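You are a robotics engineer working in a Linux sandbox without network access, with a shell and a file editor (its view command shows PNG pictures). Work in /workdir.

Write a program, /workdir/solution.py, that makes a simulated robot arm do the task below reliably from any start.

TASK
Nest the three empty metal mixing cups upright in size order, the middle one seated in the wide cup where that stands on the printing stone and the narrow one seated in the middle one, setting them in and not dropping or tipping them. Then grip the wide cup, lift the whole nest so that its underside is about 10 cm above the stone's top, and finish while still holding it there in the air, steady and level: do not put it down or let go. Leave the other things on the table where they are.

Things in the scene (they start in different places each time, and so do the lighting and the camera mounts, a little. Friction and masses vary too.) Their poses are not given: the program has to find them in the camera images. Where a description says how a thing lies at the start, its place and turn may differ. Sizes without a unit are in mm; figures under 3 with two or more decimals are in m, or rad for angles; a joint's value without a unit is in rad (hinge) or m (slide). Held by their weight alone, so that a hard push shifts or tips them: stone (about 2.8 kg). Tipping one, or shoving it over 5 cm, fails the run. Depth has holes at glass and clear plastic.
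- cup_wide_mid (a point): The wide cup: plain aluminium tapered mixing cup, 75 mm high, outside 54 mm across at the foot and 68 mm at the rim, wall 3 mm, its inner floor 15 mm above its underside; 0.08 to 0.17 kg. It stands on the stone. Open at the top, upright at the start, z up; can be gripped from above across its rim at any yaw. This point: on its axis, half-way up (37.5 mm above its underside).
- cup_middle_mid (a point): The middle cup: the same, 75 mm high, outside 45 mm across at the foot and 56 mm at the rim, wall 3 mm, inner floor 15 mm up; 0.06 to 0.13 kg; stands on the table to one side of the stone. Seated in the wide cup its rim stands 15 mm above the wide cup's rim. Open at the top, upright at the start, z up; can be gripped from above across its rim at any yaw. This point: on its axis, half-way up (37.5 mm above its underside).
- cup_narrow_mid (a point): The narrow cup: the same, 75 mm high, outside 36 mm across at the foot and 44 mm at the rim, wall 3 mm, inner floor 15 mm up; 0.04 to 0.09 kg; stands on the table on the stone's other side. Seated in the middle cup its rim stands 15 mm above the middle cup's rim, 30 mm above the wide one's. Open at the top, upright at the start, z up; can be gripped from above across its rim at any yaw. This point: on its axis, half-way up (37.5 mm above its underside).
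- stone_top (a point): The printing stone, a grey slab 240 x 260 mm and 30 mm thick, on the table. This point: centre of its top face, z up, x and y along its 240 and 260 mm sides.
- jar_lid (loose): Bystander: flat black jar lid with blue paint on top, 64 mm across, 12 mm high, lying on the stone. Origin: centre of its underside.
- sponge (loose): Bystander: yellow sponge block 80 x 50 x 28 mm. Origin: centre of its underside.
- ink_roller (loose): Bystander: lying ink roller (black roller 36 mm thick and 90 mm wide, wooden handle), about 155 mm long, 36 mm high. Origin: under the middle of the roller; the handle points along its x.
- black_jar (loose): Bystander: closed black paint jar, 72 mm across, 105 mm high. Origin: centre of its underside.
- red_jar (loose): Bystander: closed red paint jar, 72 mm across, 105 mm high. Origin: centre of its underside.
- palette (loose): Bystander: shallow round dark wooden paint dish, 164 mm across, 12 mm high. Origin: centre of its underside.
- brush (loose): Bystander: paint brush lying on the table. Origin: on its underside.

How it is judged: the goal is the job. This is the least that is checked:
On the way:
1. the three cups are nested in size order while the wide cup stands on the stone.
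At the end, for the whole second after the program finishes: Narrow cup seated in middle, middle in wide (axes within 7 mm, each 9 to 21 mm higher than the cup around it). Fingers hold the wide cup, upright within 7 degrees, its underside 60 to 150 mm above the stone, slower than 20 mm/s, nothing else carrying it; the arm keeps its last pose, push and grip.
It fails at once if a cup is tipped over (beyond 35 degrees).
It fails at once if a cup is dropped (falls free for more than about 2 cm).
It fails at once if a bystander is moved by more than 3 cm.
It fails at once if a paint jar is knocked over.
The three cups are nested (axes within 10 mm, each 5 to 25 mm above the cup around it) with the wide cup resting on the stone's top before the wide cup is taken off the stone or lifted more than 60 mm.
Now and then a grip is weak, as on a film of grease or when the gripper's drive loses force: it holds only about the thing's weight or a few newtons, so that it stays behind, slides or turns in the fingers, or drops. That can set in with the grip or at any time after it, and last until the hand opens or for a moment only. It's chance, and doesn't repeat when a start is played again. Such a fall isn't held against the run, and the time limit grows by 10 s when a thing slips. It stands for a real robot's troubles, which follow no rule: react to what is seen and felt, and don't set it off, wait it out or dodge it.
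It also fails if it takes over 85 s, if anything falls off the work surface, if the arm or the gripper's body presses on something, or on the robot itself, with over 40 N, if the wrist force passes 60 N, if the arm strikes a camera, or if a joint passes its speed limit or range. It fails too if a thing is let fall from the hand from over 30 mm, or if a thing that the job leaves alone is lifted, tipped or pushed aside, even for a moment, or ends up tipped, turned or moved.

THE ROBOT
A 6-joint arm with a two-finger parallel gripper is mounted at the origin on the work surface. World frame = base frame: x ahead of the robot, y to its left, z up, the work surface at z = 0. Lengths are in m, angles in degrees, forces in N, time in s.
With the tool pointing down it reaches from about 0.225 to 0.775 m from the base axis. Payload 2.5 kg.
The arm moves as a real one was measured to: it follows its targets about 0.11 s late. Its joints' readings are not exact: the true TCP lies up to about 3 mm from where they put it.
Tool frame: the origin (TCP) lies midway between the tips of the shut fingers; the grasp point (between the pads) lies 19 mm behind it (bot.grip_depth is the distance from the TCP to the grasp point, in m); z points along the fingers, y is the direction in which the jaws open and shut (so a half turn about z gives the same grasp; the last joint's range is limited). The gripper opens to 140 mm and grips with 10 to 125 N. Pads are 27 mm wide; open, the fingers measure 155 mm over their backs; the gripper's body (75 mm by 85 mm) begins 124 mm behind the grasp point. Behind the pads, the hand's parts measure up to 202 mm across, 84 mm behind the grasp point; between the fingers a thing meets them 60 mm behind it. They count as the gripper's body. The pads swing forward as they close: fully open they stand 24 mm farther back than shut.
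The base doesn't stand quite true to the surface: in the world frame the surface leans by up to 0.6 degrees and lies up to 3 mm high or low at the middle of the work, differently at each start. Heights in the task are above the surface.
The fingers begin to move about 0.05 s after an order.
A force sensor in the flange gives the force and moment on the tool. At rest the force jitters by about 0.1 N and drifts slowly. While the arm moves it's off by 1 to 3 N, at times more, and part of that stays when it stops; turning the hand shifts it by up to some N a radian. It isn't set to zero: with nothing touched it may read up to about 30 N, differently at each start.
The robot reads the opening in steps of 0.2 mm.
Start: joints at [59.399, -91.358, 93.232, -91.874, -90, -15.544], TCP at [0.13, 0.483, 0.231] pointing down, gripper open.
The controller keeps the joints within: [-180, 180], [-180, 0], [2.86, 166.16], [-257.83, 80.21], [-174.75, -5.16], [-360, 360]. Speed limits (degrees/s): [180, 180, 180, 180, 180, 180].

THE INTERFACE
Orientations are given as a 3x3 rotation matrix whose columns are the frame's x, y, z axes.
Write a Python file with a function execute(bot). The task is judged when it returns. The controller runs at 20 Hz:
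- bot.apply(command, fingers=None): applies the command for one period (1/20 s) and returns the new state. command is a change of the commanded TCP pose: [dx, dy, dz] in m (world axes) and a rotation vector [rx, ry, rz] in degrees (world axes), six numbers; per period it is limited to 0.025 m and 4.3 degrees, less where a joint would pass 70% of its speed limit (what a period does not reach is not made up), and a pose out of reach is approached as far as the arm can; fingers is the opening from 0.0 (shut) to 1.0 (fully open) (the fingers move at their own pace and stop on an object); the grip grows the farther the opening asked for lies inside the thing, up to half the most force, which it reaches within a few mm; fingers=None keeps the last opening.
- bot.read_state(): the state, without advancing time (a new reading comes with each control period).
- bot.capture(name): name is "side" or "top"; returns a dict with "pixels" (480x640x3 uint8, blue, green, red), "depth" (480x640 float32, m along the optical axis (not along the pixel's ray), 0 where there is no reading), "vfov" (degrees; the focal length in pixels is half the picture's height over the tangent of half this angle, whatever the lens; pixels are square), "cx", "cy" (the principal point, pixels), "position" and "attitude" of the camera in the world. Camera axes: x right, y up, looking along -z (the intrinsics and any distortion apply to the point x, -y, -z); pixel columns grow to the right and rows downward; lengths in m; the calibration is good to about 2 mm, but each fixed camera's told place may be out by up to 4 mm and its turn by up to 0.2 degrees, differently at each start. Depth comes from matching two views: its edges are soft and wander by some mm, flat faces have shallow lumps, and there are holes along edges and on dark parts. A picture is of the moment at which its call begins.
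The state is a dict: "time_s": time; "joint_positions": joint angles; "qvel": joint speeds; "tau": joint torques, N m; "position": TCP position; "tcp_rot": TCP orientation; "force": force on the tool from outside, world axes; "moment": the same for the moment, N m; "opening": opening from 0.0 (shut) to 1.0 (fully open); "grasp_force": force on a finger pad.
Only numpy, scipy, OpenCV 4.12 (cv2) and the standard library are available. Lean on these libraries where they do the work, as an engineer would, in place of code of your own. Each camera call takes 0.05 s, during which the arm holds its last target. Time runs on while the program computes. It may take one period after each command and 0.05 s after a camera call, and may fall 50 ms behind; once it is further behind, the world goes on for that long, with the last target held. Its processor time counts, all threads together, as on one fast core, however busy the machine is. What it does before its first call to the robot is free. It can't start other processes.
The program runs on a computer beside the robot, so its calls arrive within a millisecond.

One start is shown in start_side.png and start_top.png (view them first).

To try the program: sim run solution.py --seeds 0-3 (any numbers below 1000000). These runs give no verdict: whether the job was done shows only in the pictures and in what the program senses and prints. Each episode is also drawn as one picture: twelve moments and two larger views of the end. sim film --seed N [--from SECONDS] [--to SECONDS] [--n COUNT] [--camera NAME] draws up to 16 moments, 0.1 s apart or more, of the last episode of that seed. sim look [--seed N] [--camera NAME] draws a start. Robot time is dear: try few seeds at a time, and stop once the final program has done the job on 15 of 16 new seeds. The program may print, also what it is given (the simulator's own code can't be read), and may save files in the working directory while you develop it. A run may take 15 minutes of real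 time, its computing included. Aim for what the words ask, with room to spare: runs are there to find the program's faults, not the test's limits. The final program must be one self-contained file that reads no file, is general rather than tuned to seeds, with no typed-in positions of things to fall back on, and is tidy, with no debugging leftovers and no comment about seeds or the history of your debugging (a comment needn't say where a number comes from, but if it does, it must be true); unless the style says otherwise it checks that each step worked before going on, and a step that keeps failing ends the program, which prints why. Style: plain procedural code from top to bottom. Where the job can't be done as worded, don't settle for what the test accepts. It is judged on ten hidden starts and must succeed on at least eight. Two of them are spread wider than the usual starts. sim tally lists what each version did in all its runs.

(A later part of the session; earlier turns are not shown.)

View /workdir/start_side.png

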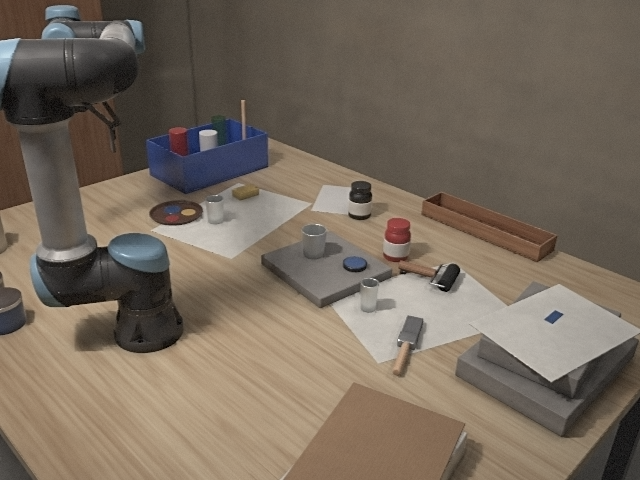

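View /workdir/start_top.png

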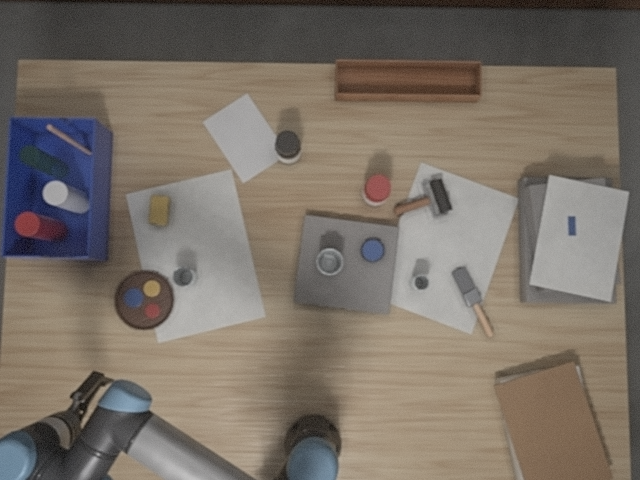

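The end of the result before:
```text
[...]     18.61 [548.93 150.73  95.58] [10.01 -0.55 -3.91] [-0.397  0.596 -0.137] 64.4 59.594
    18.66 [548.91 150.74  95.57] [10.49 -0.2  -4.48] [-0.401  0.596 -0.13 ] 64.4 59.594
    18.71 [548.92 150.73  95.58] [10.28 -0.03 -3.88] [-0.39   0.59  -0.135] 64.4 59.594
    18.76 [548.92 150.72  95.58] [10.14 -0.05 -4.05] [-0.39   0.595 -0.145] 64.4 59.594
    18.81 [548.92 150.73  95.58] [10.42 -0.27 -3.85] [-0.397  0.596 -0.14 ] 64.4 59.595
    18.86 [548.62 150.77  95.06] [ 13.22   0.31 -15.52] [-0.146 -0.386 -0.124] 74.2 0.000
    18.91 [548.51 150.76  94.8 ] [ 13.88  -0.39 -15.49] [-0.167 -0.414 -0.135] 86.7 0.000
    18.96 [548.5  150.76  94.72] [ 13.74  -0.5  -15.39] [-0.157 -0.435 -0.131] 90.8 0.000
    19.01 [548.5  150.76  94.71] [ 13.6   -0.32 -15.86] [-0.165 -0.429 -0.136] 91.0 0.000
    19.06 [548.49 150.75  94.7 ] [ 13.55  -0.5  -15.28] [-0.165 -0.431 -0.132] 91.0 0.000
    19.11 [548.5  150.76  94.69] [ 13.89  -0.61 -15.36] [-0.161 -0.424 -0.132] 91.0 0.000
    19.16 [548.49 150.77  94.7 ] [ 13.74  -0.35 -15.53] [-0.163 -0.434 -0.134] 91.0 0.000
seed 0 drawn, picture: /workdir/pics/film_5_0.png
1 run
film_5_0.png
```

```bash
cd /workdir; cat > solution.py <<'E'
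"""Nest three mixing cups on the printing stone, then lift the nest and hold it.

The top camera finds the cups to within several mm. The hand then measures each
one by touch, which takes the camera's and the arm's errors out of the job.
"""
import cv2
import numpy as np
from scipy import ndimage, optimize

# The things (m)
CUP_HEIGHT = 0.075
WALL = 0.003
FLOOR = 0.015
STONE = 0.030
FOOT_RADIUS = {"wide": 0.027, "middle": 0.0225, "narrow": 0.018}
RIM_RADIUS = {"wide": 0.034, "middle": 0.028, "narrow": 0.022}

# The hand and its moves (m, s, N)
PERIOD = 0.05
STROKE = 0.140
TRAVEL_Z = 0.170
RIM_GRIP = 0.011     # an inner cup stands only 15 mm proud of the cup around it
NEST_GRIP = 0.028
LIFT = 0.100
SQUEEZE = 0.008
TOUCH = 0.02

UP = np.array([0.0, 0.0, 1.0])


class Failure(Exception):
    """The job cannot go on."""


# ---------------------------------------------------------------- seeing

def take_view(bot, camera, count):
    """Average several pictures and fill the holes in their depth."""
    shots = [bot.capture(camera) for _ in range(count)]
    view = dict(shots[0])
    view["focal"] = 240 / np.tan(np.radians(view["vfov"] / 2))
    view["pixels"] = np.mean([s["pixels"] for s in shots], axis=0, dtype=np.float32)
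    depths = np.array([s["depth"] for s in shots])
    readings = (depths > 0).sum(axis=0)
    nearest = ndimage.distance_transform_edt(readings == 0, return_distances=False, return_indices=True)
    view["depth"] = (depths.sum(axis=0) / np.maximum(readings, 1))[tuple(nearest)]
    return view


def rays(view, col, row):
    x = (np.asarray(col) - view["cx"]) / view["focal"]
    y = (view["cy"] - np.asarray(row)) / view["focal"]
    return np.stack([x, y, -np.ones_like(x)], axis=-1) @ view["attitude"].T


def project(view, points):
    x, y, z = np.moveaxis((points - view["position"]) @ view["attitude"], -1, 0)
    return np.stack([view["cx"] - view["focal"] * x / z, view["cy"] + view["focal"] * y / z], axis=-1)


def point_at_height(view, col, row, z):
    ray = rays(view, col, row)
    return view["position"] + ray * (z - view["position"][2]) / ray[2]


def disc(size):
    return cv2.getStructuringElement(cv2.MORPH_ELLIPSE, (size, size))


def survey(bot):
    """Top view with each pixel's place and its height above the table or the stone."""
    view = take_view(bot, "top", 5)
    row, col = np.indices(view["depth"].shape)
    points = view["position"] + rays(view, col, row) * view["depth"][..., None]
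    reach = np.hypot(points[..., 0], points[..., 1])
    work = (reach > 0.2) & (reach < 0.82) & (points[..., 0] > 0.1)
    low = points[work & (np.abs(points[..., 2]) < 0.03)][::7]
    plane = optimize.least_squares(lambda p: low[:, :2] @ p[:2] + p[2] - low[:, 2], np.zeros(3),
                                   loss="cauchy", f_scale=0.003).x
    points[..., 2] -= points[..., :2] @ plane[:2] + plane[2]
    height = np.float32(points[..., 2])
    slab = np.uint8(cv2.GaussianBlur(height, (0, 0), 1) > STONE / 2)
    support = np.float32(STONE) * cv2.morphologyEx(slab, cv2.MORPH_OPEN, disc(37))
    view.update(points=points, work=work, slope=plane[:2], support=support, relief=height - support)
    return view


def cup_template(view, name, rim, half):
    """The relief that an upright cup shows to the depth camera, centred on its rim, and its mask."""
    fine = 4
    relief = np.zeros((fine * (2 * half + 1),) * 2, np.float32)
    for z in np.linspace(0, CUP_HEIGHT, 26):
        point = rim + UP * (z - CUP_HEIGHT)
        scale = fine * view["focal"] / ((view["position"] - point) @ view["attitude"][:, 2])
        centre = np.rint((project(view, point) - project(view, rim) + half + 0.5) * fine - 0.5)
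        centre = centre.astype(int).tolist()
        radius = np.interp(z, [0, CUP_HEIGHT], [FOOT_RADIUS[name], RIM_RADIUS[name]])
        layer = cv2.circle(np.zeros(relief.shape, np.uint8), centre, round(radius * scale), 1, -1)
        if z > FLOOR + 0.001:
            cv2.circle(layer, centre, round((radius - WALL) * scale), 0, -1)
        relief[layer > 0] = z
    relief = cv2.resize(relief, None, fx=1 / fine, fy=1 / fine, interpolation=cv2.INTER_AREA)
    return cv2.GaussianBlur(relief, (0, 0), 2), np.float32(cv2.dilate(np.uint8(relief > 0), disc(7)))


def cup_misfit(view, name):
    """Per pixel, the relative error of the cup's template with its rim centred there."""
    half, tile = 18, 60
    misfit = np.full(view["relief"].shape, np.inf, np.float32)
    padded = np.pad(view["relief"], half)
    raised = view["work"] & (view["relief"] > 0.02)
    for row in range(0, misfit.shape[0], tile):
        for col in range(0, misfit.shape[1], tile):
            if raised[max(row - half, 0):row + tile + half, max(col - half, 0):col + tile + half].any():
                rim = point_at_height(view, col + tile / 2, row + tile / 2, CUP_HEIGHT)
                template, mask = cup_template(view, name, rim, half)
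                patch = padded[row:row + tile + 2 * half, col:col + tile + 2 * half]
                error = cv2.matchTemplate(patch, template, cv2.TM_SQDIFF, mask=mask)
                misfit[row:row + tile, col:col + tile] = np.sqrt(np.abs(error) / np.sum(template ** 2 * mask))
    misfit[~view["work"]] = np.inf
    return misfit


def refine_rim(view, name, rim):
    """Centre the rim on the colour picture, where it is lighter than the cup's inside."""
    grey = np.log(view["pixels"].mean(axis=2) + 20)
    angles = np.linspace(0, 2 * np.pi, 48, endpoint=False)
    ring = np.stack([np.cos(angles), np.sin(angles), 0 * angles], axis=-1)
    shifts = np.arange(-0.006, 0.0061, 0.0005)
    centres = rim + np.stack(np.meshgrid(shifts, shifts, [0.0]), axis=-1).reshape(-1, 3)
    inside, edge, outside = (
        cv2.remap(grey, np.float32(project(view, centres[:, None] + ring * (RIM_RADIUS[name] + out))),
                  None, cv2.INTER_CUBIC) for out in (-0.005, -0.0012, 0.0026))
    contrast = np.clip(edge - inside, -0.1, 0.3) + np.minimum(np.abs(edge - outside), 0.3)
    return centres[contrast.mean(axis=1).argmax()]


def find_cups(view):
    """Rim centres of the cups that stand upright and alone, by name."""
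    names = list(RIM_RADIUS)
    misfits = np.array([cup_misfit(view, name) for name in names])
    rims = {}
    while misfits.min() < 0.40:
        index, row, col = np.unravel_index(misfits.argmin(), misfits.shape)
        rim = point_at_height(view, col, row, CUP_HEIGHT + view["support"][row, col])
        rims[names[index]] = refine_rim(view, names[index], rim)
        print(names[index], misfits.min(), rims[names[index]].round(4))
        misfits[index] = np.inf
        misfits[:, max(row - 12, 0):row + 13, max(col - 12, 0):col + 13] = np.inf
    return rims


# ---------------------------------------------------------------- moving

def jaw_axis(yaw):
    return np.array([np.cos(yaw), np.sin(yaw), 0.0])


def tip_setback(gap):
    """How far behind the TCP the fingertips stand: they swing on links 0.1 m long."""
    return 0.1 * (1 - np.sqrt(1 - (gap / 0.2 - 0.049) ** 2))


def gap_of(state):
    return state["opening"] * STROKE


def step(arm, shift=(0.0, 0.0, 0.0), turn=0.0, gap=None):
    """One control period; arm keeps the commanded position and yaw."""
    arm["position"] = arm["position"] + shift
    arm["yaw"] += turn
    return arm["bot"].apply([*shift, 0.0, 0.0, np.degrees(turn)], None if gap is None else gap / STROKE)


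def wait(arm, seconds, gap=None):
    return [step(arm, gap=gap) for _ in range(round(seconds / PERIOD))][-1]


def move(arm, position, yaw=None, gap=None, speed=0.4, stop=None):
    """Smooth straight move; returns False if stop(state) ended it early."""
    shift = position - arm["position"]
    turn = 0.0 if yaw is None else yaw - arm["yaw"]
    distance = np.linalg.norm(shift)
    seconds = max(np.pi / 2 * distance / speed, np.pi / 2 * abs(turn) / 1.4, np.pi * np.sqrt(distance / 3))
    progress = (1 - np.cos(np.linspace(0, np.pi, int(seconds / PERIOD) + 2))) / 2
    for share in np.diff(progress):
        state = step(arm, shift * share, turn * share, gap)
        if stop is not None and stop(state):
            return False
    return True


def at_height(point, z):
    return np.array([point[0], point[1], z])


def travel(arm, position, yaw, gap):
    """Take the empty hand over everything on the table and down to a position."""
    move(arm, at_height(arm["position"], max(TRAVEL_Z, arm["position"][2])))
    move(arm, at_height(position, max(TRAVEL_Z, position[2])), yaw, gap)
    move(arm, position, speed=0.2)


def clear_yaws(arm, view, rim, gap, depth):
    """Two jaw directions a quarter turn apart, with room for the fingers in and between them."""
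    offsets = view["points"][::2, ::2].reshape(-1, 3) - (rim - UP * depth)
    distance = np.hypot(offsets[:, 0], offsets[:, 1])
    offsets = offsets[(distance > 0.048) & (distance < 0.16) & (offsets[:, 2] > -0.01) & (offsets[:, 2] < 0.12)]
    reach = np.interp(offsets[:, 2], [0.0, 0.04, 0.1], [gap / 2 + 0.01, gap / 2 + 0.03, 0.101])

    def room(yaw):
        along = np.abs(offsets @ jaw_axis(yaw)) - reach
        across = np.abs(offsets @ jaw_axis(yaw + np.pi / 2)) - 0.02
        return np.maximum(along, across).min(initial=0.025)

    options = [(first, first + side * np.pi / 2) for side in (-1, 1)
               for first in arm["yaw"] + np.radians(np.arange(-90, 90, 15))]
    return max(options, key=lambda pair: min(room(yaw) for yaw in np.linspace(*pair, 5))
               - 0.002 * abs(pair[0] - arm["yaw"]) - 0.002 * abs(pair[1] - arm["home_yaw"]))


# ---------------------------------------------------------------- feeling

def feel_offset(arm, name, gap):
    """Close until one finger touches the cup; returns the cup's offset from the hand, or None."""
    diameter = 2 * RIM_RADIUS[name]
    moments = [wait(arm, 0.15, gap)["moment"], step(arm)["moment"]]
    for asked in np.arange(gap, diameter - 0.008, -0.001):
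        state = step(arm, gap=asked)
        if state["grasp_force"] > TOUCH:
            push = (state["moment"] + step(arm)["moment"]) / 2 - np.mean(moments[-4:], axis=0)
            step(arm, gap=gap)
            side = np.sign(np.cross(UP, push) @ jaw_axis(arm["yaw"]))
            print("feel", name, round(gap_of(state), 4), round(state["grasp_force"], 3),
                  round(np.cross(UP, push) @ jaw_axis(arm["yaw"]), 3))
            return side * max(gap_of(state) + 0.0005 - diameter, 0) / 2 * jaw_axis(arm["yaw"])
        moments.append(state["moment"])
    return None


def centre_on_cup(arm, view, name, rim, depth, margin):
    """Put the open fingers around a cup, depth below its rim, and centre them by touch."""
    gap = 2 * (RIM_RADIUS[name] + margin)
    yaws = clear_yaws(arm, view, rim, gap, depth)
    target = rim - UP * (depth + tip_setback(2 * RIM_RADIUS[name]))
    travel(arm, target, yaws[0], gap)
    for yaw in yaws:
        move(arm, target, yaw)
        offset = feel_offset(arm, name, gap)
        if offset is None:
            return False
        target = target + offset
    move(arm, target)
    return True


def lower_to_touch(arm, lowest, touched, speed=0.007):
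    """Creep down until touched(state); returns the TCP's height there, or None."""
    while arm["position"][2] > lowest:
        state = step(arm, -UP * speed * PERIOD)
        if touched(state):
            step(arm, UP * (state["position"][2] - arm["position"][2]))
            return state["position"][2]
    return None


def feel_rim_height(arm, name, rim, margin):
    """Touch the top of a rim with both fingertips; returns its height, or None."""
    gap = 2 * RIM_RADIUS[name] - 0.012
    move(arm, rim + UP * margin)
    wait(arm, 0.2, gap)
    move(arm, rim + UP * (margin - tip_setback(gap)))
    z = lower_to_touch(arm, rim[2] - margin - tip_setback(gap), lambda s: s["grasp_force"] > TOUCH)
    return None if z is None else z + tip_setback(gap)


def grip(arm, name):
    """Close on the cup that the hand is centred on; tells whether it is held."""
    diameter = 2 * RIM_RADIUS[name]
    wait(arm, 0.1, diameter + 0.004)
    for gap in np.linspace(diameter + 0.002, diameter - SQUEEZE, 6):
        step(arm, gap=gap)
    state = wait(arm, 0.15)
    print("grip", name, gap_of(state), state["grasp_force"], state["time_s"])
    return state["grasp_force"] > 10


def lost(state):
    return state["grasp_force"] < 0.5


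# ---------------------------------------------------------------- the job

def set_in(arm, name, outer_rim):
    """Carry the gripped cup to the nest and seat it; tells whether it was seated."""
    diameter = 2 * RIM_RADIUS[name]
    seat = outer_rim + UP * (FLOOR - RIM_GRIP - tip_setback(diameter))
    entry = seat + UP * (CUP_HEIGHT - FLOOR)
    over = entry + UP * 0.018
    if not (move(arm, at_height(arm["position"], over[2]), speed=0.25, stop=lost)
            and move(arm, over, speed=0.35, stop=lost)):
        return False
    rest = wait(arm, 0.2)["force"][2]
    if not move(arm, seat + UP * 0.006, speed=0.06, stop=lambda s: lost(s) or s["force"][2] - rest > 6):
        print("blocked")
        return False
    rest = wait(arm, 0.2)["force"][2]
    z = lower_to_touch(arm, seat[2] - 0.005, lambda s: lost(s) or s["force"][2] - rest > 2.5)
    print("seat", name, None if z is None else z - seat[2], arm["bot"].read_state()["time_s"])
    for gap in np.linspace(diameter - SQUEEZE, diameter + 0.012, 6):
        step(arm, gap=gap)
    return z is not None


def do_job(bot):
    state = bot.read_state()
    yaw = np.arctan2(state["tcp_rot"][1, 1], state["tcp_rot"][0, 1])
    arm = {"bot": bot, "position": state["position"], "yaw": yaw, "home": state["position"], "home_yaw": yaw}
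    view = survey(bot)
    rims = find_cups(view)
    if len(rims) < 3:
        raise Failure("cups not found")
    if not centre_on_cup(arm, view, "wide", rims["wide"], 0.016, 0.014):
        raise Failure("wide cup not felt")
    nest = at_height(arm["position"], rims["wide"][2])
    nest[2] = feel_rim_height(arm, "wide", nest, 0.009)
    bias = nest - rims["wide"]
    print("bias", bias.round(4), view["slope"].round(4))
    for level, name in enumerate(("middle", "narrow")):
        rim = rims[name] + bias + UP * (view["slope"] @ (rims[name] - nest)[:2])
        if not centre_on_cup(arm, view, name, rim, RIM_GRIP, 0.009):
            raise Failure("cup not felt")
        print("residual", (arm["position"] - rim)[:2].round(4))
        if not grip(arm, name) or not set_in(arm, name, nest + UP * FLOOR * level):
            wait(arm, 1.5)
            raise Failure("cup not set in")
    centre_on_cup(arm, view, "wide", nest, NEST_GRIP, 0.007)
    print("residual", (arm["position"] - nest)[:2].round(4))
    grip(arm, "wide")
    move(arm, arm["position"] + UP * LIFT, speed=0.12)
    print(wait(arm, 1.5)["grasp_force"])


def execute(bot):
    try:
        do_job(bot)
    except Failure as reason:
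        print("Stopped:", reason)
E
cat > wrap.txt <<'E'

import pickle as _pk, time as _t
_exec=execute
class _B:
    def __init__(s,b): s.b=b; s.log=[]; s.caps=[]; s.grip_depth=b.grip_depth
    def apply(s,c,f=None):
        r=s.b.apply(c,f); s.log.append((list(c),f,r)); return r
    def read_state(s): return s.b.read_state()
    def capture(s,n):
        st=s.b.read_state(); r=s.b.capture(n); s.caps.append((n,st,r)); return r
def execute(bot):
    b=_B(bot)
    try: _exec(b)
    finally:
        b.capture('side')
        tag='%d'%int(abs(b.caps[0][2]['position'][0])*1e7); print('TAG',tag)
        _pk.dump((b.log,b.caps),open('data/r_%s.pkl'%tag,'wb'))
E
cat solution.py wrap.txt > dev.py; sim run dev.py --seeds 0-3
```

```text
seed 0: ran (47.6 s, 0.3 s of it while the program computed)
  peaks (forces smoothed over 0.04 s; joint_speed as a share of its limit): {'wrist_N': 9.74, 'joint_speed': 0.43}
  printed:
    middle 0.23961633 [ 0.5404 -0.3785  0.075 ]
    narrow 0.2693365 [0.5078 0.3668 0.075 ]
    wide 0.28116396 [0.5465 0.1488 0.105 ]
    feel wide 0.074 0.09 -0.05
    feel wide 0.072 0.101 0.053
    bias [-0.0037 -0.0013  0.0055] [0.0007 0.0065]
    feel middle 0.0571 0.074 0.024
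    feel middle 0.0611 0.062 0.02
    residual [ 0.0025 -0.0015]
    grip middle 0.051792 61.679507395019755 18.05
    seat middle 0.0001886271555807395 24.55
    feel narrow 0.045 0.07 0.029
    feel narrow 0.046 0.096 0.047
    residual [ 0.0007 -0.0012]
    grip narrow 0.039176 61.49386971490458 31.95
    seat narrow 0.000800238080079535 37.05
    feel wide 0.0671 0.344 -0.196
    feel wide 0.071 0.292 0.191
    residual [ 0.0017 -0.0005]
    grip wide 0.065238 61.96735618868843 43.4
    63.57775144977495
    TAG 4102650
seed 1: ran (46.42 s, 0.27 s of it while the program computed)
  peaks (forces smoothed over 0.04 s; joint_speed as a share of its limit): {'wrist_N': 12.32, 'joint_speed': 0.43}
  printed:
    narrow 0.1893877 [ 0.5027 -0.2199  0.075 ]
    middle 0.24715795 [0.5711 0.4224 0.075 ]
    wide 0.27683097 [0.4873 0.0764 0.105 ]
    feel wide 0.081 0.175 0.084
    feel wide 0.08 0.102 0.045
    bias [ 0.0049 -0.0078  0.0021] [-0.0073  0.0029]
    feel middle 0.0601 0.046 -0.016
    feel middle 0.0611 0.075 -0.026
    residual [-0.0021  0.0029]
    grip middle 0.051128 62.16505708638579 16.9667
    seat middle 0.0018905991627967134 22.4667
    feel narrow 0.044 0.071 -0.097
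    feel narrow 0.046 0.047 0.03
    residual [-0.0002 -0.0012]
    grip narrow 0.039508 61.19107436214108 30.2667
    seat narrow -0.00031233189184294574 35.8667
    feel wide 0.0671 0.337 -0.208
    feel wide 0.071 0.304 -0.179
    residual [-0.0017  0.0005]
    grip wide 0.065238 61.5752827457618 42.2167
    63.56473454972729
    TAG 4074642
seed 2: ran (46.09 s, 0.19 s of it while the program computed)
  peaks (forces smoothed over 0.04 s; joint_speed as a share of its limit): {'wrist_N': 10.37, 'joint_speed': 0.43}
  printed:
    middle 0.176197 [ 0.5771 -0.3554  0.075 ]
    wide 0.19122748 [0.442  0.0853 0.105 ]
    narrow 0.20785557 [0.4153 0.2104 0.075 ]
    feel wide 0.075 0.03 -0.003
    feel wide 0.075 0.166 0.071
    bias [-0.0046 -0.0027  0.0018] [0.0058 0.0067]
    feel middle 0.0581 0.082 -0.023
    feel middle 0.0571 0.059 -0.026
    residual [-0.0004  0.0015]
    grip middle 0.051294 62.01343329856172 18.1417
    seat middle 0.005973099134162413 23.4917
    feel narrow 0.045 0.061 0.027
    feel narrow 0.046 0.069 -0.031
    residual [0.0007 0.0012]
    grip narrow 0.039176 61.20040550275007 30.6917
    seat narrow 0.000588166788964048 35.5417
    feel wide 0.072 0.149 -0.121
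    feel wide 0.0661 2.01 -0.378
    residual [0.0006 0.0022]
    grip wide 0.063578 62.08696729437065 41.8917
    63.33661188116707
    TAG 4019944
seed 3: ran (48.67 s, 0.42 s of it while the program computed)
  peaks (forces smoothed over 0.04 s; joint_speed as a share of its limit): {'wrist_N': 10.62, 'joint_speed': 0.43}
  printed:
    narrow 0.15950444 [ 0.5165 -0.37    0.075 ]
    wide 0.18998277 [ 0.6038 -0.0587  0.105 ]
    middle 0.3082166 [0.5303 0.2325 0.075 ]
    feel wide 0.0701 0.272 -0.123
    feel wide 0.0701 0.238 -0.16
    bias [-0.0009  0.0016  0.0003] [0.0118 0.0007]
    feel middle 0.0581 0.174 -0.114
    feel middle 0.0591 0.026 0.061
    residual [0.0021 0.0008]
    grip middle 0.051792 61.26590571831912 19.1167
    seat middle 0.00011026779696059197 24.5667
    feel narrow 0.046 0.081 0.063
    feel narrow 0.044 1.093 0.025
    residual [ 0.0012 -0.0002]
    grip narrow 0.039342 61.62895644956734 32.5167
    seat narrow 0.0011560280313766963 38.0667
    feel wide 0.0671 0.021 -0.111
    feel wide 0.071 0.444 0.288
    residual [ 0.0017 -0.0005]
    grip wide 0.065238 61.92503329133615 44.4667
    63.602753332816064
    TAG 4029256
seed 0 drawn, picture: /workdir/pics/film_9_0.png
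seed 1 drawn, picture: /workdir/pics/film_9_1.png
seed 2 drawn, picture: /workdir/pics/film_9_2.png
seed 3 drawn, picture: /workdir/pics/film_9_3.png
4 run
```

View /workdir/pics/film_9_2.png

```bash
cd /workdir; cat > plot.py <<'E'
import pickle,sys,numpy as np
log,caps=pickle.load(open('data/r_%s.pkl'%sys.argv[1],'rb'))
a,b=float(sys.argv[2]),float(sys.argv[3]); k=int(sys.argv[4]) if len(sys.argv)>4 else 1
np.set_printoptions(suppress=True,linewidth=200)
for c,f,s in log[::k]:
    if a<=s['time_s']<=b: print('%.2f'%s['time_s'],(s['position']*1e3).round(1),s['force'].round(1),s['moment'].round(3),'%.1f'%(s['opening']*140),'%.3f'%s['grasp_force'],'' if f is None else '%.1f'%(f*140))
E
python3 plot.py 4019944 17.6 24; python3 plot.py 4019944 41.5 47 2; python3 -c "import matplotlib"
```

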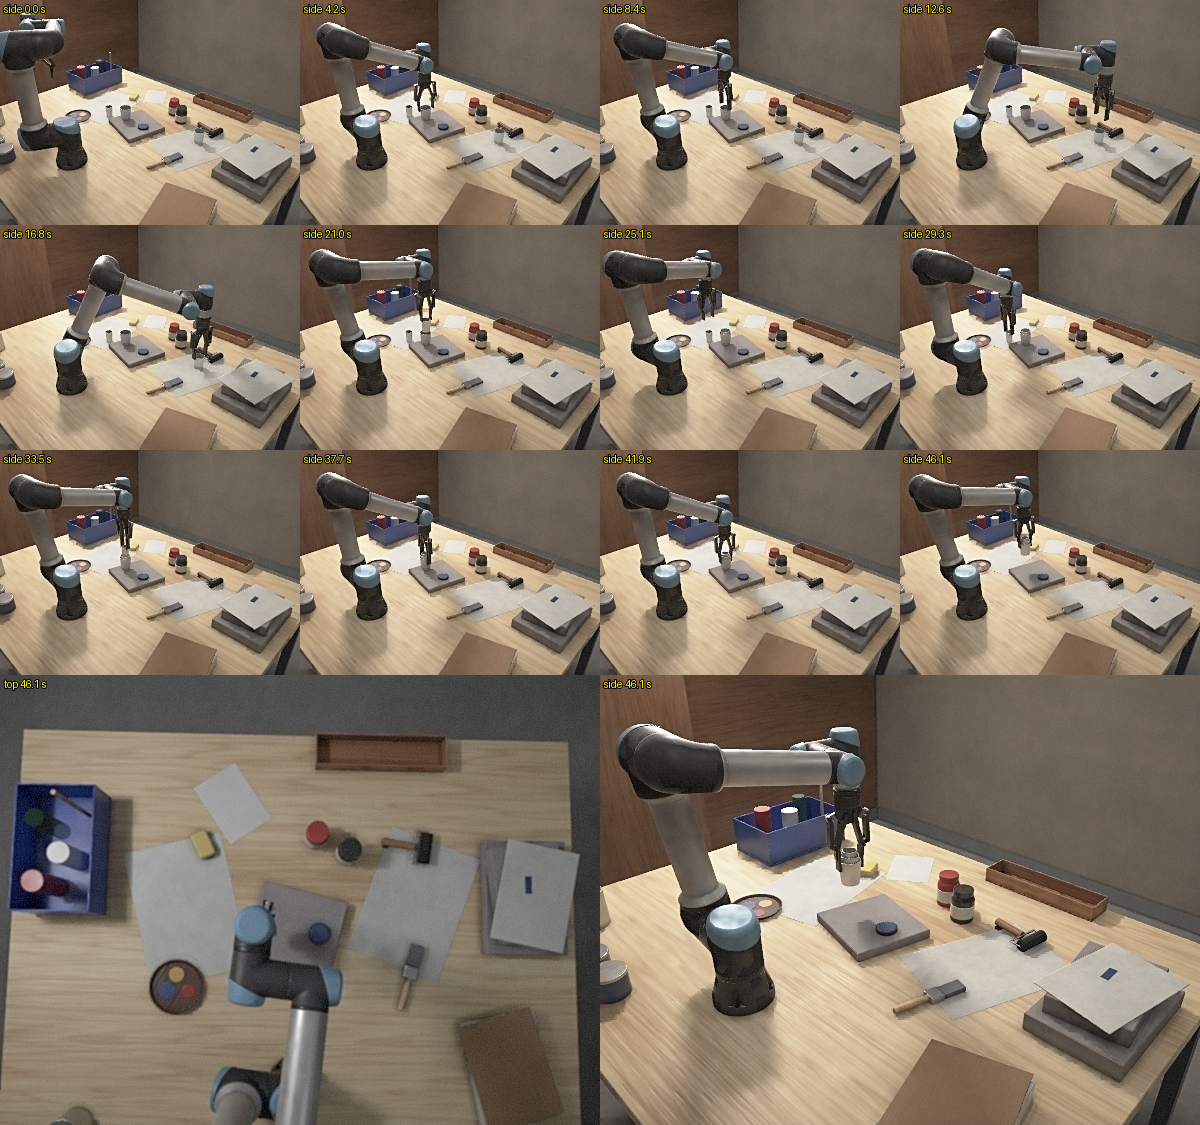

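```text
17.64 [ 572.4 -356.7   60.9] [ -0.2  -3.8 -13.8] [ 0.109  0.206 -0.057] 74.0 0.000 60.0
17.69 [ 572.2 -356.7   60.9] [ -0.   -3.9 -13.8] [ 0.099  0.206 -0.05 ] 64.1 0.000 60.0
17.74 [ 572.1 -356.6   60.9] [  0.2  -3.9 -13.6] [ 0.107  0.206 -0.05 ] 60.1 0.000 58.0
17.79 [ 572.  -356.6   60.9] [ -0.1  -3.8 -13.6] [ 0.096  0.205 -0.056] 58.1 0.000 56.0
17.84 [ 572.  -356.6   60.9] [ -0.   -3.6 -13.2] [ 0.089  0.183 -0.046] 56.1 0.535 54.0
17.89 [ 572.1 -356.7   61.2] [ -0.5  -3.  -12.1] [ 0.185  0.307 -0.043] 54.4 13.405 52.0
17.94 [ 572.2 -356.7   61.4] [-0.6 -3.2 -9.5] [ 0.289  0.442 -0.055] 53.1 31.726 50.0
17.99 [ 572.2 -356.8   61.5] [-1.1 -2.8 -7.2] [ 0.384  0.613 -0.05 ] 52.0 51.345 48.0
18.04 [ 572.3 -356.9   61.7] [-1.  -3.3 -6.7] [ 0.352  0.572 -0.052] 51.3 62.010 
18.09 [ 572.3 -356.9   61.7] [-0.3 -3.2 -6.5] [ 0.346  0.579 -0.053] 51.3 62.014 
18.14 [ 572.3 -356.9   61.7] [-0.6 -3.  -6.2] [ 0.342  0.576 -0.053] 51.3 62.013 
18.19 [ 572.3 -356.9   61.7] [ 0.1 -3.5 -7.7] [ 0.23   0.42  -0.051] 51.3 61.904 
18.24 [ 572.1 -356.7   61.9] [  0.5  -3.  -14.6] [ 0.103  0.203 -0.045] 51.1 62.232 
18.29 [ 571.8 -356.4   63.1] [ -0.1  -3.3 -15.7] [ 0.105  0.208 -0.037] 51.1 62.244 
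18.34 [ 571.7 -356.4   66.4] [  0.5  -3.6 -16.2] [ 0.102  0.194 -0.058] 51.1 62.243 
18.39 [ 571.7 -356.4   71.9] [ -0.3  -3.9 -16.2] [ 0.105  0.194 -0.054] 51.1 62.246 
18.44 [ 571.8 -356.4   79.3] [ -0.5  -3.3 -14.9] [ 0.094  0.194 -0.051] 51.1 62.247 
18.49 [ 571.8 -356.5   88.4] [  0.   -3.1 -16.1] [ 0.106  0.202 -0.051] 51.1 62.247 
18.54 [ 571.9 -356.5   98.9] [ -0.3  -3.  -15.9] [ 0.104  0.199 -0.05 ] 51.1 62.247 
18.59 [ 572.  -356.6  110.3] [ -0.4  -3.4 -15.4] [ 0.098  0.202 -0.051] 51.1 62.247 
18.64 [ 572.1 -356.7  122.2] [  0.1  -3.4 -14.2] [ 0.105  0.203 -0.058] 51.1 62.247 
18.69 [ 572.2 -356.7  134.2] [  0.2  -4.  -13.2] [ 0.098  0.191 -0.056] 51.1 62.247 
18.74 [ 572.2 -356.8  145.8] [  0.4  -2.  -14.1] [ 0.092  0.202 -0.047] 51.1 62.249 
18.79 [ 572.2 -356.8  156.4] [  0.6  -3.2 -12.9] [ 0.104  0.195 -0.05 ] 51.1 62.246 
18.84 [ 572.2 -356.8  165.8] [  0.7  -3.4 -14. ] [ 0.1    0.197 -0.051] 51.1 62.248 
18.89 [ 572.3 -356.8  173.6] [  0.1  -3.1 -13.9] [ 0.094  0.216 -0.041] 51.1 62.248 
18.94 [ 572.2 -356.8  179.5] [ -0.3  -3.  -13.4] [ 0.101  0.2   -0.05 ] 51.1 62.250 
18.99 [ 572.2 -356.8  183.2] [  0.1  -3.  -13.5] [ 0.085  0.185 -0.048] 51.1 62.250 
19.04 [ 572.1 -356.4  185. ] [ -0.3  -4.3 -14. ] [ 0.044  0.172 -0.066] 51.1 62.252 
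19.09 [ 571.7 -355.5  185.6] [ -0.5  -4.4 -14.9] [ 0.005  0.166 -0.047] 51.1 62.252 
19.14 [ 571.  -353.6  185.7] [  0.   -4.4 -14.8] [-0.013  0.172 -0.046] 51.1 62.253 
19.19 [ 570.1 -350.6  185.8] [  0.2  -4.3 -14.4] [-0.008  0.17  -0.044] 51.1 62.254 
19.24 [ 568.8 -346.5  185.8] [ -0.1  -4.9 -13.8] [-0.02   0.15  -0.052] 51.1 62.254 
19.29 [ 567.2 -341.2  185.8] [  0.2  -4.7 -14.3] [-0.011  0.161 -0.045] 51.1 62.254 
19.34 [ 565.3 -334.7  185.8] [ -0.1  -5.  -14.4] [-0.003  0.157 -0.064] 51.1 62.254 
19.39 [ 563.  -327.2  185.9] [  0.1  -4.3 -14.6] [ 0.007  0.167 -0.062] 51.1 62.254 
19.44 [ 560.4 -318.6  185.9] [  0.5  -4.1 -15.1] [-0.001  0.169 -0.043] 51.1 62.254 
19.49 [ 557.4 -309.   185.9] [ -0.   -4.6 -14.8] [ 0.007  0.165 -0.053] 51.1 62.254 
19.54 [ 554.2 -298.4  185.9] [ -0.2  -3.6 -15. ] [ 0.012  0.167 -0.053] 51.1 62.254 
19.59 [ 550.7 -286.9  186. ] [ -0.8  -4.7 -14.5] [ 0.023  0.163 -0.049] 51.1 62.254 
19.64 [ 547.  -274.5  186. ] [  0.3  -4.8 -15.2] [ 0.028  0.177 -0.055] 51.1 62.254 
19.69 [ 543.  -261.4  186. ] [ -0.4  -5.2 -14.5] [ 0.035  0.165 -0.066] 51.1 62.255 
19.74 [ 538.8 -247.6  186.1] [ -0.2  -3.6 -14.6] [ 0.036  0.184 -0.038] 51.1 62.254 
19.79 [ 534.4 -233.1  186.1] [ -0.7  -3.6 -14.2] [ 0.042  0.178 -0.053] 51.1 62.254 
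19.84 [ 529.9 -218.2  186.1] [ -1.   -4.9 -14. ] [ 0.055  0.164 -0.058] 51.1 62.254 
19.89 [ 525.2 -202.8  186.1] [ -1.1  -3.2 -14.9] [ 0.062  0.193 -0.04 ] 51.1 62.254 
19.94 [ 520.4 -187.   186.1] [  0.1  -2.8 -15. ] [ 0.064  0.191 -0.044] 51.1 62.254 
19.99 [ 515.5 -170.9  186.1] [ -0.3  -5.  -14.6] [ 0.086  0.192 -0.061] 51.1 62.251 
20.04 [ 510.5 -154.6  186.2] [ -0.8  -3.6 -14.6] [ 0.099  0.198 -0.057] 51.1 62.250 
20.09 [ 505.5 -138.3  186.2] [ -0.4  -3.1 -14.3] [ 0.104  0.188 -0.057] 51.1 62.250 
20.14 [ 500.5 -121.9  186.2] [  0.3  -3.3 -14. ] [ 0.112  0.186 -0.061] 51.1 62.249 
20.19 [ 495.5 -105.6  186.2] [  0.2  -3.4 -14.3] [ 0.122  0.211 -0.057] 51.1 62.250 
20.24 [490.6 -89.6 186.2] [  0.2  -3.6 -14.9] [ 0.134  0.2   -0.05 ] 51.1 62.251 
20.29 [485.7 -73.7 186.1] [ -0.6  -4.3 -14.7] [ 0.145  0.217 -0.066] 51.1 62.251 
20.34 [481.  -58.3 186.1] [  0.2  -4.2 -14.8] [ 0.141  0.211 -0.055] 51.1 62.251 
20.39 [476.4 -43.2 186.1] [ -0.2  -3.1 -14.7] [ 0.156  0.212 -0.057] 51.1 62.252 
20.44 [471.9 -28.7 186.1] [ -0.1  -3.  -13.6] [ 0.156  0.214 -0.053] 51.1 62.253 
20.49 [467.6 -14.8 186.1] [ -0.4  -2.2 -14.7] [ 0.165  0.222 -0.05 ] 51.1 62.253 
20.54 [463.5  -1.6 186.1] [ -0.5  -3.2 -15.3] [ 0.173  0.222 -0.059] 50.8 55.915 
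20.59 [459.7  10.8 186.1] [ -0.4  -2.9 -13.9] [ 0.183  0.215 -0.053] 52.6 24.026 
20.64 [456.1  22.5 186.1] [ -0.4  -2.6 -14.3] [ 0.19   0.219 -0.051] 53.6 10.068 
20.69 [452.8  33.2 186.1] [  0.2  -2.8 -15.4] [ 0.192  0.221 -0.058] 53.6 8.628 
20.74 [449.7  43.  186. ] [ -0.6  -2.6 -13.8] [ 0.215  0.214 -0.045] 50.1 59.904 
20.79 [447.   51.8 186. ] [ -0.5  -2.1 -14.8] [ 0.218  0.235 -0.054] 50.1 60.312 
20.84 [444.6  59.5 186.1] [ -0.9  -3.3 -14.6] [ 0.218  0.233 -0.05 ] 50.1 60.315 
20.89 [442.5  66.1 186. ] [ -0.5  -3.3 -14.3] [ 0.215  0.226 -0.046] 50.1 60.315 
20.94 [440.8  71.6 186. ] [ -0.9  -3.3 -14.6] [ 0.228  0.23  -0.054] 50.1 60.315 
20.99 [439.5  76.  186. ] [ -0.7  -2.8 -14.9] [ 0.22   0.233 -0.046] 50.1 60.315 
21.04 [438.5  79.1 186. ] [ -0.6  -1.8 -14.4] [ 0.219  0.234 -0.044] 50.1 60.316 
21.09 [437.8  81.1 186. ] [ -0.2  -2.4 -14.8] [ 0.198  0.229 -0.038] 50.1 60.315 
21.14 [437.5  82.1 186. ] [ -0.3  -3.  -14.6] [ 0.15   0.212 -0.055] 50.1 60.315 
21.19 [437.4  82.5 186. ] [ -0.6  -3.6 -14.5] [ 0.126  0.198 -0.058] 50.1 60.315 
21.24 [437.4  82.6 186. ] [ -0.7  -3.5 -14.3] [ 0.109  0.188 -0.058] 50.1 60.315 
21.29 [437.3  82.7 186. ] [ -0.4  -3.6 -14.4] [ 0.103  0.184 -0.061] 50.1 60.315 
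21.34 [437.3  82.7 185.9] [ -0.5  -3.7 -14.3] [ 0.108  0.179 -0.055] 50.1 60.315 
21.39 [437.3  82.7 185.8] [ -0.6  -3.7 -14.4] [ 0.098  0.194 -0.051] 50.1 60.315 
21.44 [437.4  82.7 185.4] [ -0.4  -3.8 -14.6] [ 0.098  0.191 -0.054] 50.1 60.316 
21.49 [437.3  82.7 184.8] [ -0.3  -4.  -14.1] [ 0.093  0.179 -0.059] 50.1 60.316 
21.54 [437.4  82.7 184. ] [ -0.2  -3.3 -14.1] [ 0.098  0.178 -0.058] 50.1 60.316 
21.59 [437.4  82.7 182.9] [ -0.5  -3.9 -14.1] [ 0.094  0.194 -0.055] 50.1 60.316 
21.64 [437.4  82.7 181.6] [ -0.3  -3.9 -13.9] [ 0.1    0.181 -0.061] 50.1 60.315 
21.69 [437.3  82.7 180.1] [ -0.4  -3.6 -13.5] [ 0.093  0.184 -0.053] 50.1 60.316 
21.74 [437.3  82.7 178.4] [ -0.5  -3.4 -14. ] [ 0.097  0.179 -0.052] 50.1 60.316 
21.79 [437.3  82.7 176.5] [ -0.3  -3.7 -14.1] [ 0.104  0.19  -0.051] 50.1 60.315 
21.84 [437.4  82.7 174.5] [  0.2  -4.4 -14.6] [ 0.108  0.191 -0.051] 50.1 60.315 
21.89 [437.4  82.7 172.2] [  0.5  -4.4 -13.6] [ 0.104  0.192 -0.065] 50.1 60.316 
21.94 [437.4  82.7 169.8] [ -0.1  -4.6 -13.7] [ 0.108  0.195 -0.065] 50.1 60.315 
21.99 [437.4  82.7 167.3] [  0.2  -4.1 -14.3] [ 0.099  0.184 -0.05 ] 50.1 60.315 
22.04 [437.3  82.7 164.6] [ -0.6  -3.9 -14.7] [ 0.104  0.188 -0.063] 50.1 60.315 
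22.09 [437.3  82.7 161.9] [  0.4  -3.8 -14. ] [ 0.099  0.188 -0.052] 50.1 60.315 
22.14 [437.3  82.7 159.1] [ -0.8  -3.1 -13.5] [ 0.096  0.184 -0.049] 50.1 60.315 
22.19 [437.3  82.7 156.2] [ -0.7  -2.7 -14. ] [ 0.094  0.184 -0.037] 50.1 60.315 
22.24 [437.3  82.7 153.2] [  0.3  -3.9 -14.3] [ 0.098  0.178 -0.06 ] 50.1 60.315 
22.29 [437.3  82.7 150.3] [ -0.5  -3.3 -13.9] [ 0.101  0.179 -0.054] 50.1 60.315 
22.34 [437.3  82.7 147.3] [  0.1  -3.9 -14. ] [ 0.105  0.189 -0.058] 50.1 60.315 
22.39 [437.3  82.7 144.4] [  0.3  -4.4 -13.8] [ 0.104  0.198 -0.056] 50.1 60.315 
22.44 [437.3  82.7 141.5] [ -1.2  -4.9 -14.5] [ 0.108  0.184 -0.065] 50.1 60.315 
22.49 [437.3  82.7 138.6] [ -0.8  -3.9 -14.2] [ 0.103  0.187 -0.051] 50.1 60.315 
22.54 [437.3  82.7 135.9] [ -0.3  -4.4 -14.3] [ 0.102  0.186 -0.065] 50.1 60.315 
22.59 [437.3  82.7 133.2] [ -0.5  -4.4 -14.6] [ 0.111  0.197 -0.063] 50.1 60.316 
22.64 [437.3  82.7 130.6] [ -0.3  -3.7 -13.6] [ 0.102  0.184 -0.042] 50.1 60.315 
22.69 [437.3  82.7 128.2] [ -0.   -3.6 -14.4] [ 0.1    0.183 -0.057] 50.1 60.315 
22.74 [437.3  82.7 125.9] [ -0.5  -4.1 -13.6] [ 0.102  0.189 -0.057] 50.1 60.315 
22.79 [437.3  82.7 123.8] [ -0.7  -3.7 -13.7] [ 0.094  0.179 -0.052] 50.1 60.315 
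22.84 [437.3  82.7 121.9] [ -0.3  -3.4 -14.5] [ 0.09   0.188 -0.047] 50.1 60.316 
22.89 [437.3  82.7 120.1] [ -0.5  -4.  -14. ] [ 0.096  0.174 -0.047] 50.1 60.315 
22.94 [437.3  82.7 118.6] [ -0.2  -3.7 -14.1] [ 0.094  0.194 -0.042] 50.1 60.315 
22.99 [437.3  82.7 117.3] [ -0.8  -3.4 -14.4] [ 0.099  0.182 -0.058] 50.1 60.315 
23.04 [437.3  82.7 116.2] [ -0.5  -3.3 -14. ] [ 0.087  0.172 -0.057] 50.1 60.315 
23.09 [437.3  82.7 115.3] [ -0.5  -3.4 -13.8] [ 0.085  0.172 -0.06 ] 50.1 60.315 
23.14 [437.3  82.7 114.7] [ -0.8  -3.8 -13.4] [ 0.102  0.178 -0.06 ] 50.1 60.315 
23.19 [437.3  82.7 114.3] [ -0.6  -3.8 -13.7] [ 0.104  0.18  -0.061] 50.1 60.315 
23.24 [437.3  82.7 114.1] [ -1.   -3.4 -12.3] [ 0.144  0.24  -0.058] 50.1 60.411 
23.29 [437.4  82.7 114.1] [ -0.9  -3.4 -11.6] [ 0.126  0.255 -0.055] 50.1 60.423 
23.34 [437.4  82.7 114.1] [ -0.9  -3.3 -11.7] [ 0.121  0.264 -0.062] 50.1 60.429 
23.39 [437.4  82.7 114.1] [ -0.9  -3.2 -11.7] [ 0.136  0.277 -0.059] 50.1 60.449 
23.44 [437.5  82.7 114. ] [-1.5 -3.3 -9.1] [ 0.216  0.336 -0.061] 50.1 60.631 
23.49 [437.6  82.7 113.9] [-1.6 -3.4 -6.6] [ 0.264  0.446 -0.065] 50.1 60.836 
23.54 [437.6  82.7 114. ] [ -0.9  -3.8 -10.1] [ 0.048  0.175 -0.058] 50.1 60.569 48.0
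23.59 [437.5  82.6 114.1] [ -0.2  -3.8 -11.5] [-0.005  0.075 -0.056] 50.1 60.433 52.0
23.64 [437.4  82.7 114. ] [ -0.7  -3.7 -14.1] [ 0.089  0.185 -0.058] 52.1 29.106 56.0
23.69 [437.4  82.7 114. ] [ -0.9  -3.7 -12.8] [ 0.092  0.178 -0.06 ] 55.8 0.000 60.0
23.74 [437.4  82.7 114. ] [ -0.8  -3.5 -12.7] [ 0.099  0.183 -0.052] 59.8 0.000 64.0
23.79 [437.4  82.7 114. ] [ -0.9  -3.5 -12.6] [ 0.102  0.18  -0.055] 63.7 0.000 68.0
23.84 [437.3  82.7 114.1] [ -0.8  -4.  -13. ] [ 0.088  0.179 -0.061] 67.9 0.000 
23.89 [437.2  82.7 114.7] [ -0.4  -3.6 -13.6] [ 0.098  0.174 -0.051] 68.1 0.000 
23.94 [437.1  82.7 117. ] [ -0.6  -3.9 -14.8] [ 0.097  0.198 -0.047] 68.1 0.000 
23.99 [437.1  82.7 121.7] [ -0.7  -3.4 -15.3] [ 0.09   0.207 -0.044] 68.1 0.000 
41.59 [438.   84.9  74.4] [ -0.2  -4.  -13.5] [ 0.099  0.198 -0.054] 68.1 0.000 66.0
41.69 [438.2  84.8  74.7] [-1.5 -4.2 -9. ] [ 0.106  0.641 -0.063] 64.9 24.438 62.0
41.79 [438.3  84.8  75. ] [-2.3 -3.7 -3.9] [ 0.12   0.935 -0.059] 63.6 62.086 
41.89 [438.3  84.8  75. ] [-2.6 -3.8 -4.4] [ 0.139  0.935 -0.059] 63.6 62.087 
41.99 [438.3  84.8  75. ] [ -0.   -3.7 -10.5] [ 0.079  0.042 -0.056] 63.4 62.627 
42.09 [437.7  84.9  76. ] [ -0.5  -3.6 -16.4] [ 0.107  0.202 -0.053] 63.4 63.338 
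42.19 [437.7  84.9  79.7] [ -0.3  -3.4 -17. ] [ 0.105  0.187 -0.059] 63.4 63.339 
42.29 [437.7  84.9  85.9] [ -0.4  -3.4 -15.7] [ 0.109  0.178 -0.051] 63.4 63.338 
42.39 [437.8  84.9  94.2] [  0.4  -3.8 -16.2] [ 0.11   0.194 -0.053] 63.4 63.338 
42.49 [437.8  84.9 104.1] [ -0.2  -3.4 -16.2] [ 0.106  0.186 -0.051] 63.4 63.338 
42.59 [437.8  84.9 115.1] [ -0.3  -3.7 -15.9] [ 0.106  0.189 -0.048] 63.4 63.337 
42.69 [437.9  84.9 126.5] [ -1.1  -4.4 -16.5] [ 0.114  0.187 -0.063] 63.4 63.336 
42.79 [437.9  84.9 137.9] [ -0.9  -3.4 -16.1] [ 0.107  0.18  -0.05 ] 63.4 63.335 
42.89 [437.9  84.9 148.5] [ -0.1  -3.9 -15.7] [ 0.11   0.178 -0.055] 63.4 63.335 
42.99 [437.9  84.9 157.8] [ -0.5  -3.5 -16. ] [ 0.107  0.188 -0.055] 63.4 63.335 
43.09 [437.9  84.9 165.3] [ -0.5  -3.7 -15.3] [ 0.108  0.186 -0.054] 63.4 63.334 
43.19 [437.9  84.9 170.6] [ -0.2  -3.9 -15.8] [ 0.107  0.193 -0.054] 63.4 63.334 
43.29 [437.9  84.9 173.4] [ -0.9  -4.1 -16.1] [ 0.113  0.194 -0.063] 63.4 63.334 
43.39 [437.9  84.9 174.1] [ -0.1  -3.8 -16.2] [ 0.122  0.194 -0.051] 63.4 63.336 
43.49 [437.8  84.9 174.2] [ -0.   -3.3 -16. ] [ 0.106  0.193 -0.047] 63.4 63.337 
43.59 [437.8  84.9 174.2] [ -0.1  -3.5 -16. ] [ 0.108  0.185 -0.048] 63.4 63.336 
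43.69 [437.8  84.9 174.2] [ -0.3  -3.1 -16.1] [ 0.112  0.188 -0.054] 63.4 63.336 
43.79 [437.8  84.9 174.2] [  0.1  -3.7 -16.2] [ 0.107  0.186 -0.047] 63.4 63.336 
43.89 [437.8  84.9 174.2] [ -0.1  -3.5 -16.3] [ 0.109  0.192 -0.047] 63.4 63.337 
43.99 [437.8  84.9 174.2] [  0.1  -3.4 -16. ] [ 0.11   0.197 -0.05 ] 63.4 63.336 
44.09 [437.8  84.9 174.2] [  0.4  -3.7 -16. ] [ 0.104  0.191 -0.047] 63.4 63.337 
44.19 [437.8  84.9 174.2] [ -0.2  -3.4 -15.8] [ 0.105  0.198 -0.047] 63.4 63.337 
44.29 [437.8  84.9 174.2] [  0.2  -3.7 -16.5] [ 0.105  0.191 -0.052] 63.4 63.336 
44.39 [437.8  84.9 174.2] [  0.1  -3.3 -16.1] [ 0.107  0.191 -0.052] 63.4 63.336 
44.49 [437.8  84.9 174.2] [  0.4  -3.5 -16.2] [ 0.101  0.19  -0.047] 63.4 63.336 
44.59 [437.8  84.9 174.2] [  0.1  -3.5 -15.8] [ 0.11   0.185 -0.046] 63.4 63.336 
44.69 [437.8  84.9 174.2] [ -0.1  -3.6 -16.2] [ 0.112  0.194 -0.046] 63.4 63.336 
Traceback (most recent call last):
  File "<string>", line 1, in <module>
    import matplotlib
ModuleNotFoundError: No module named 'matplotlib'
```

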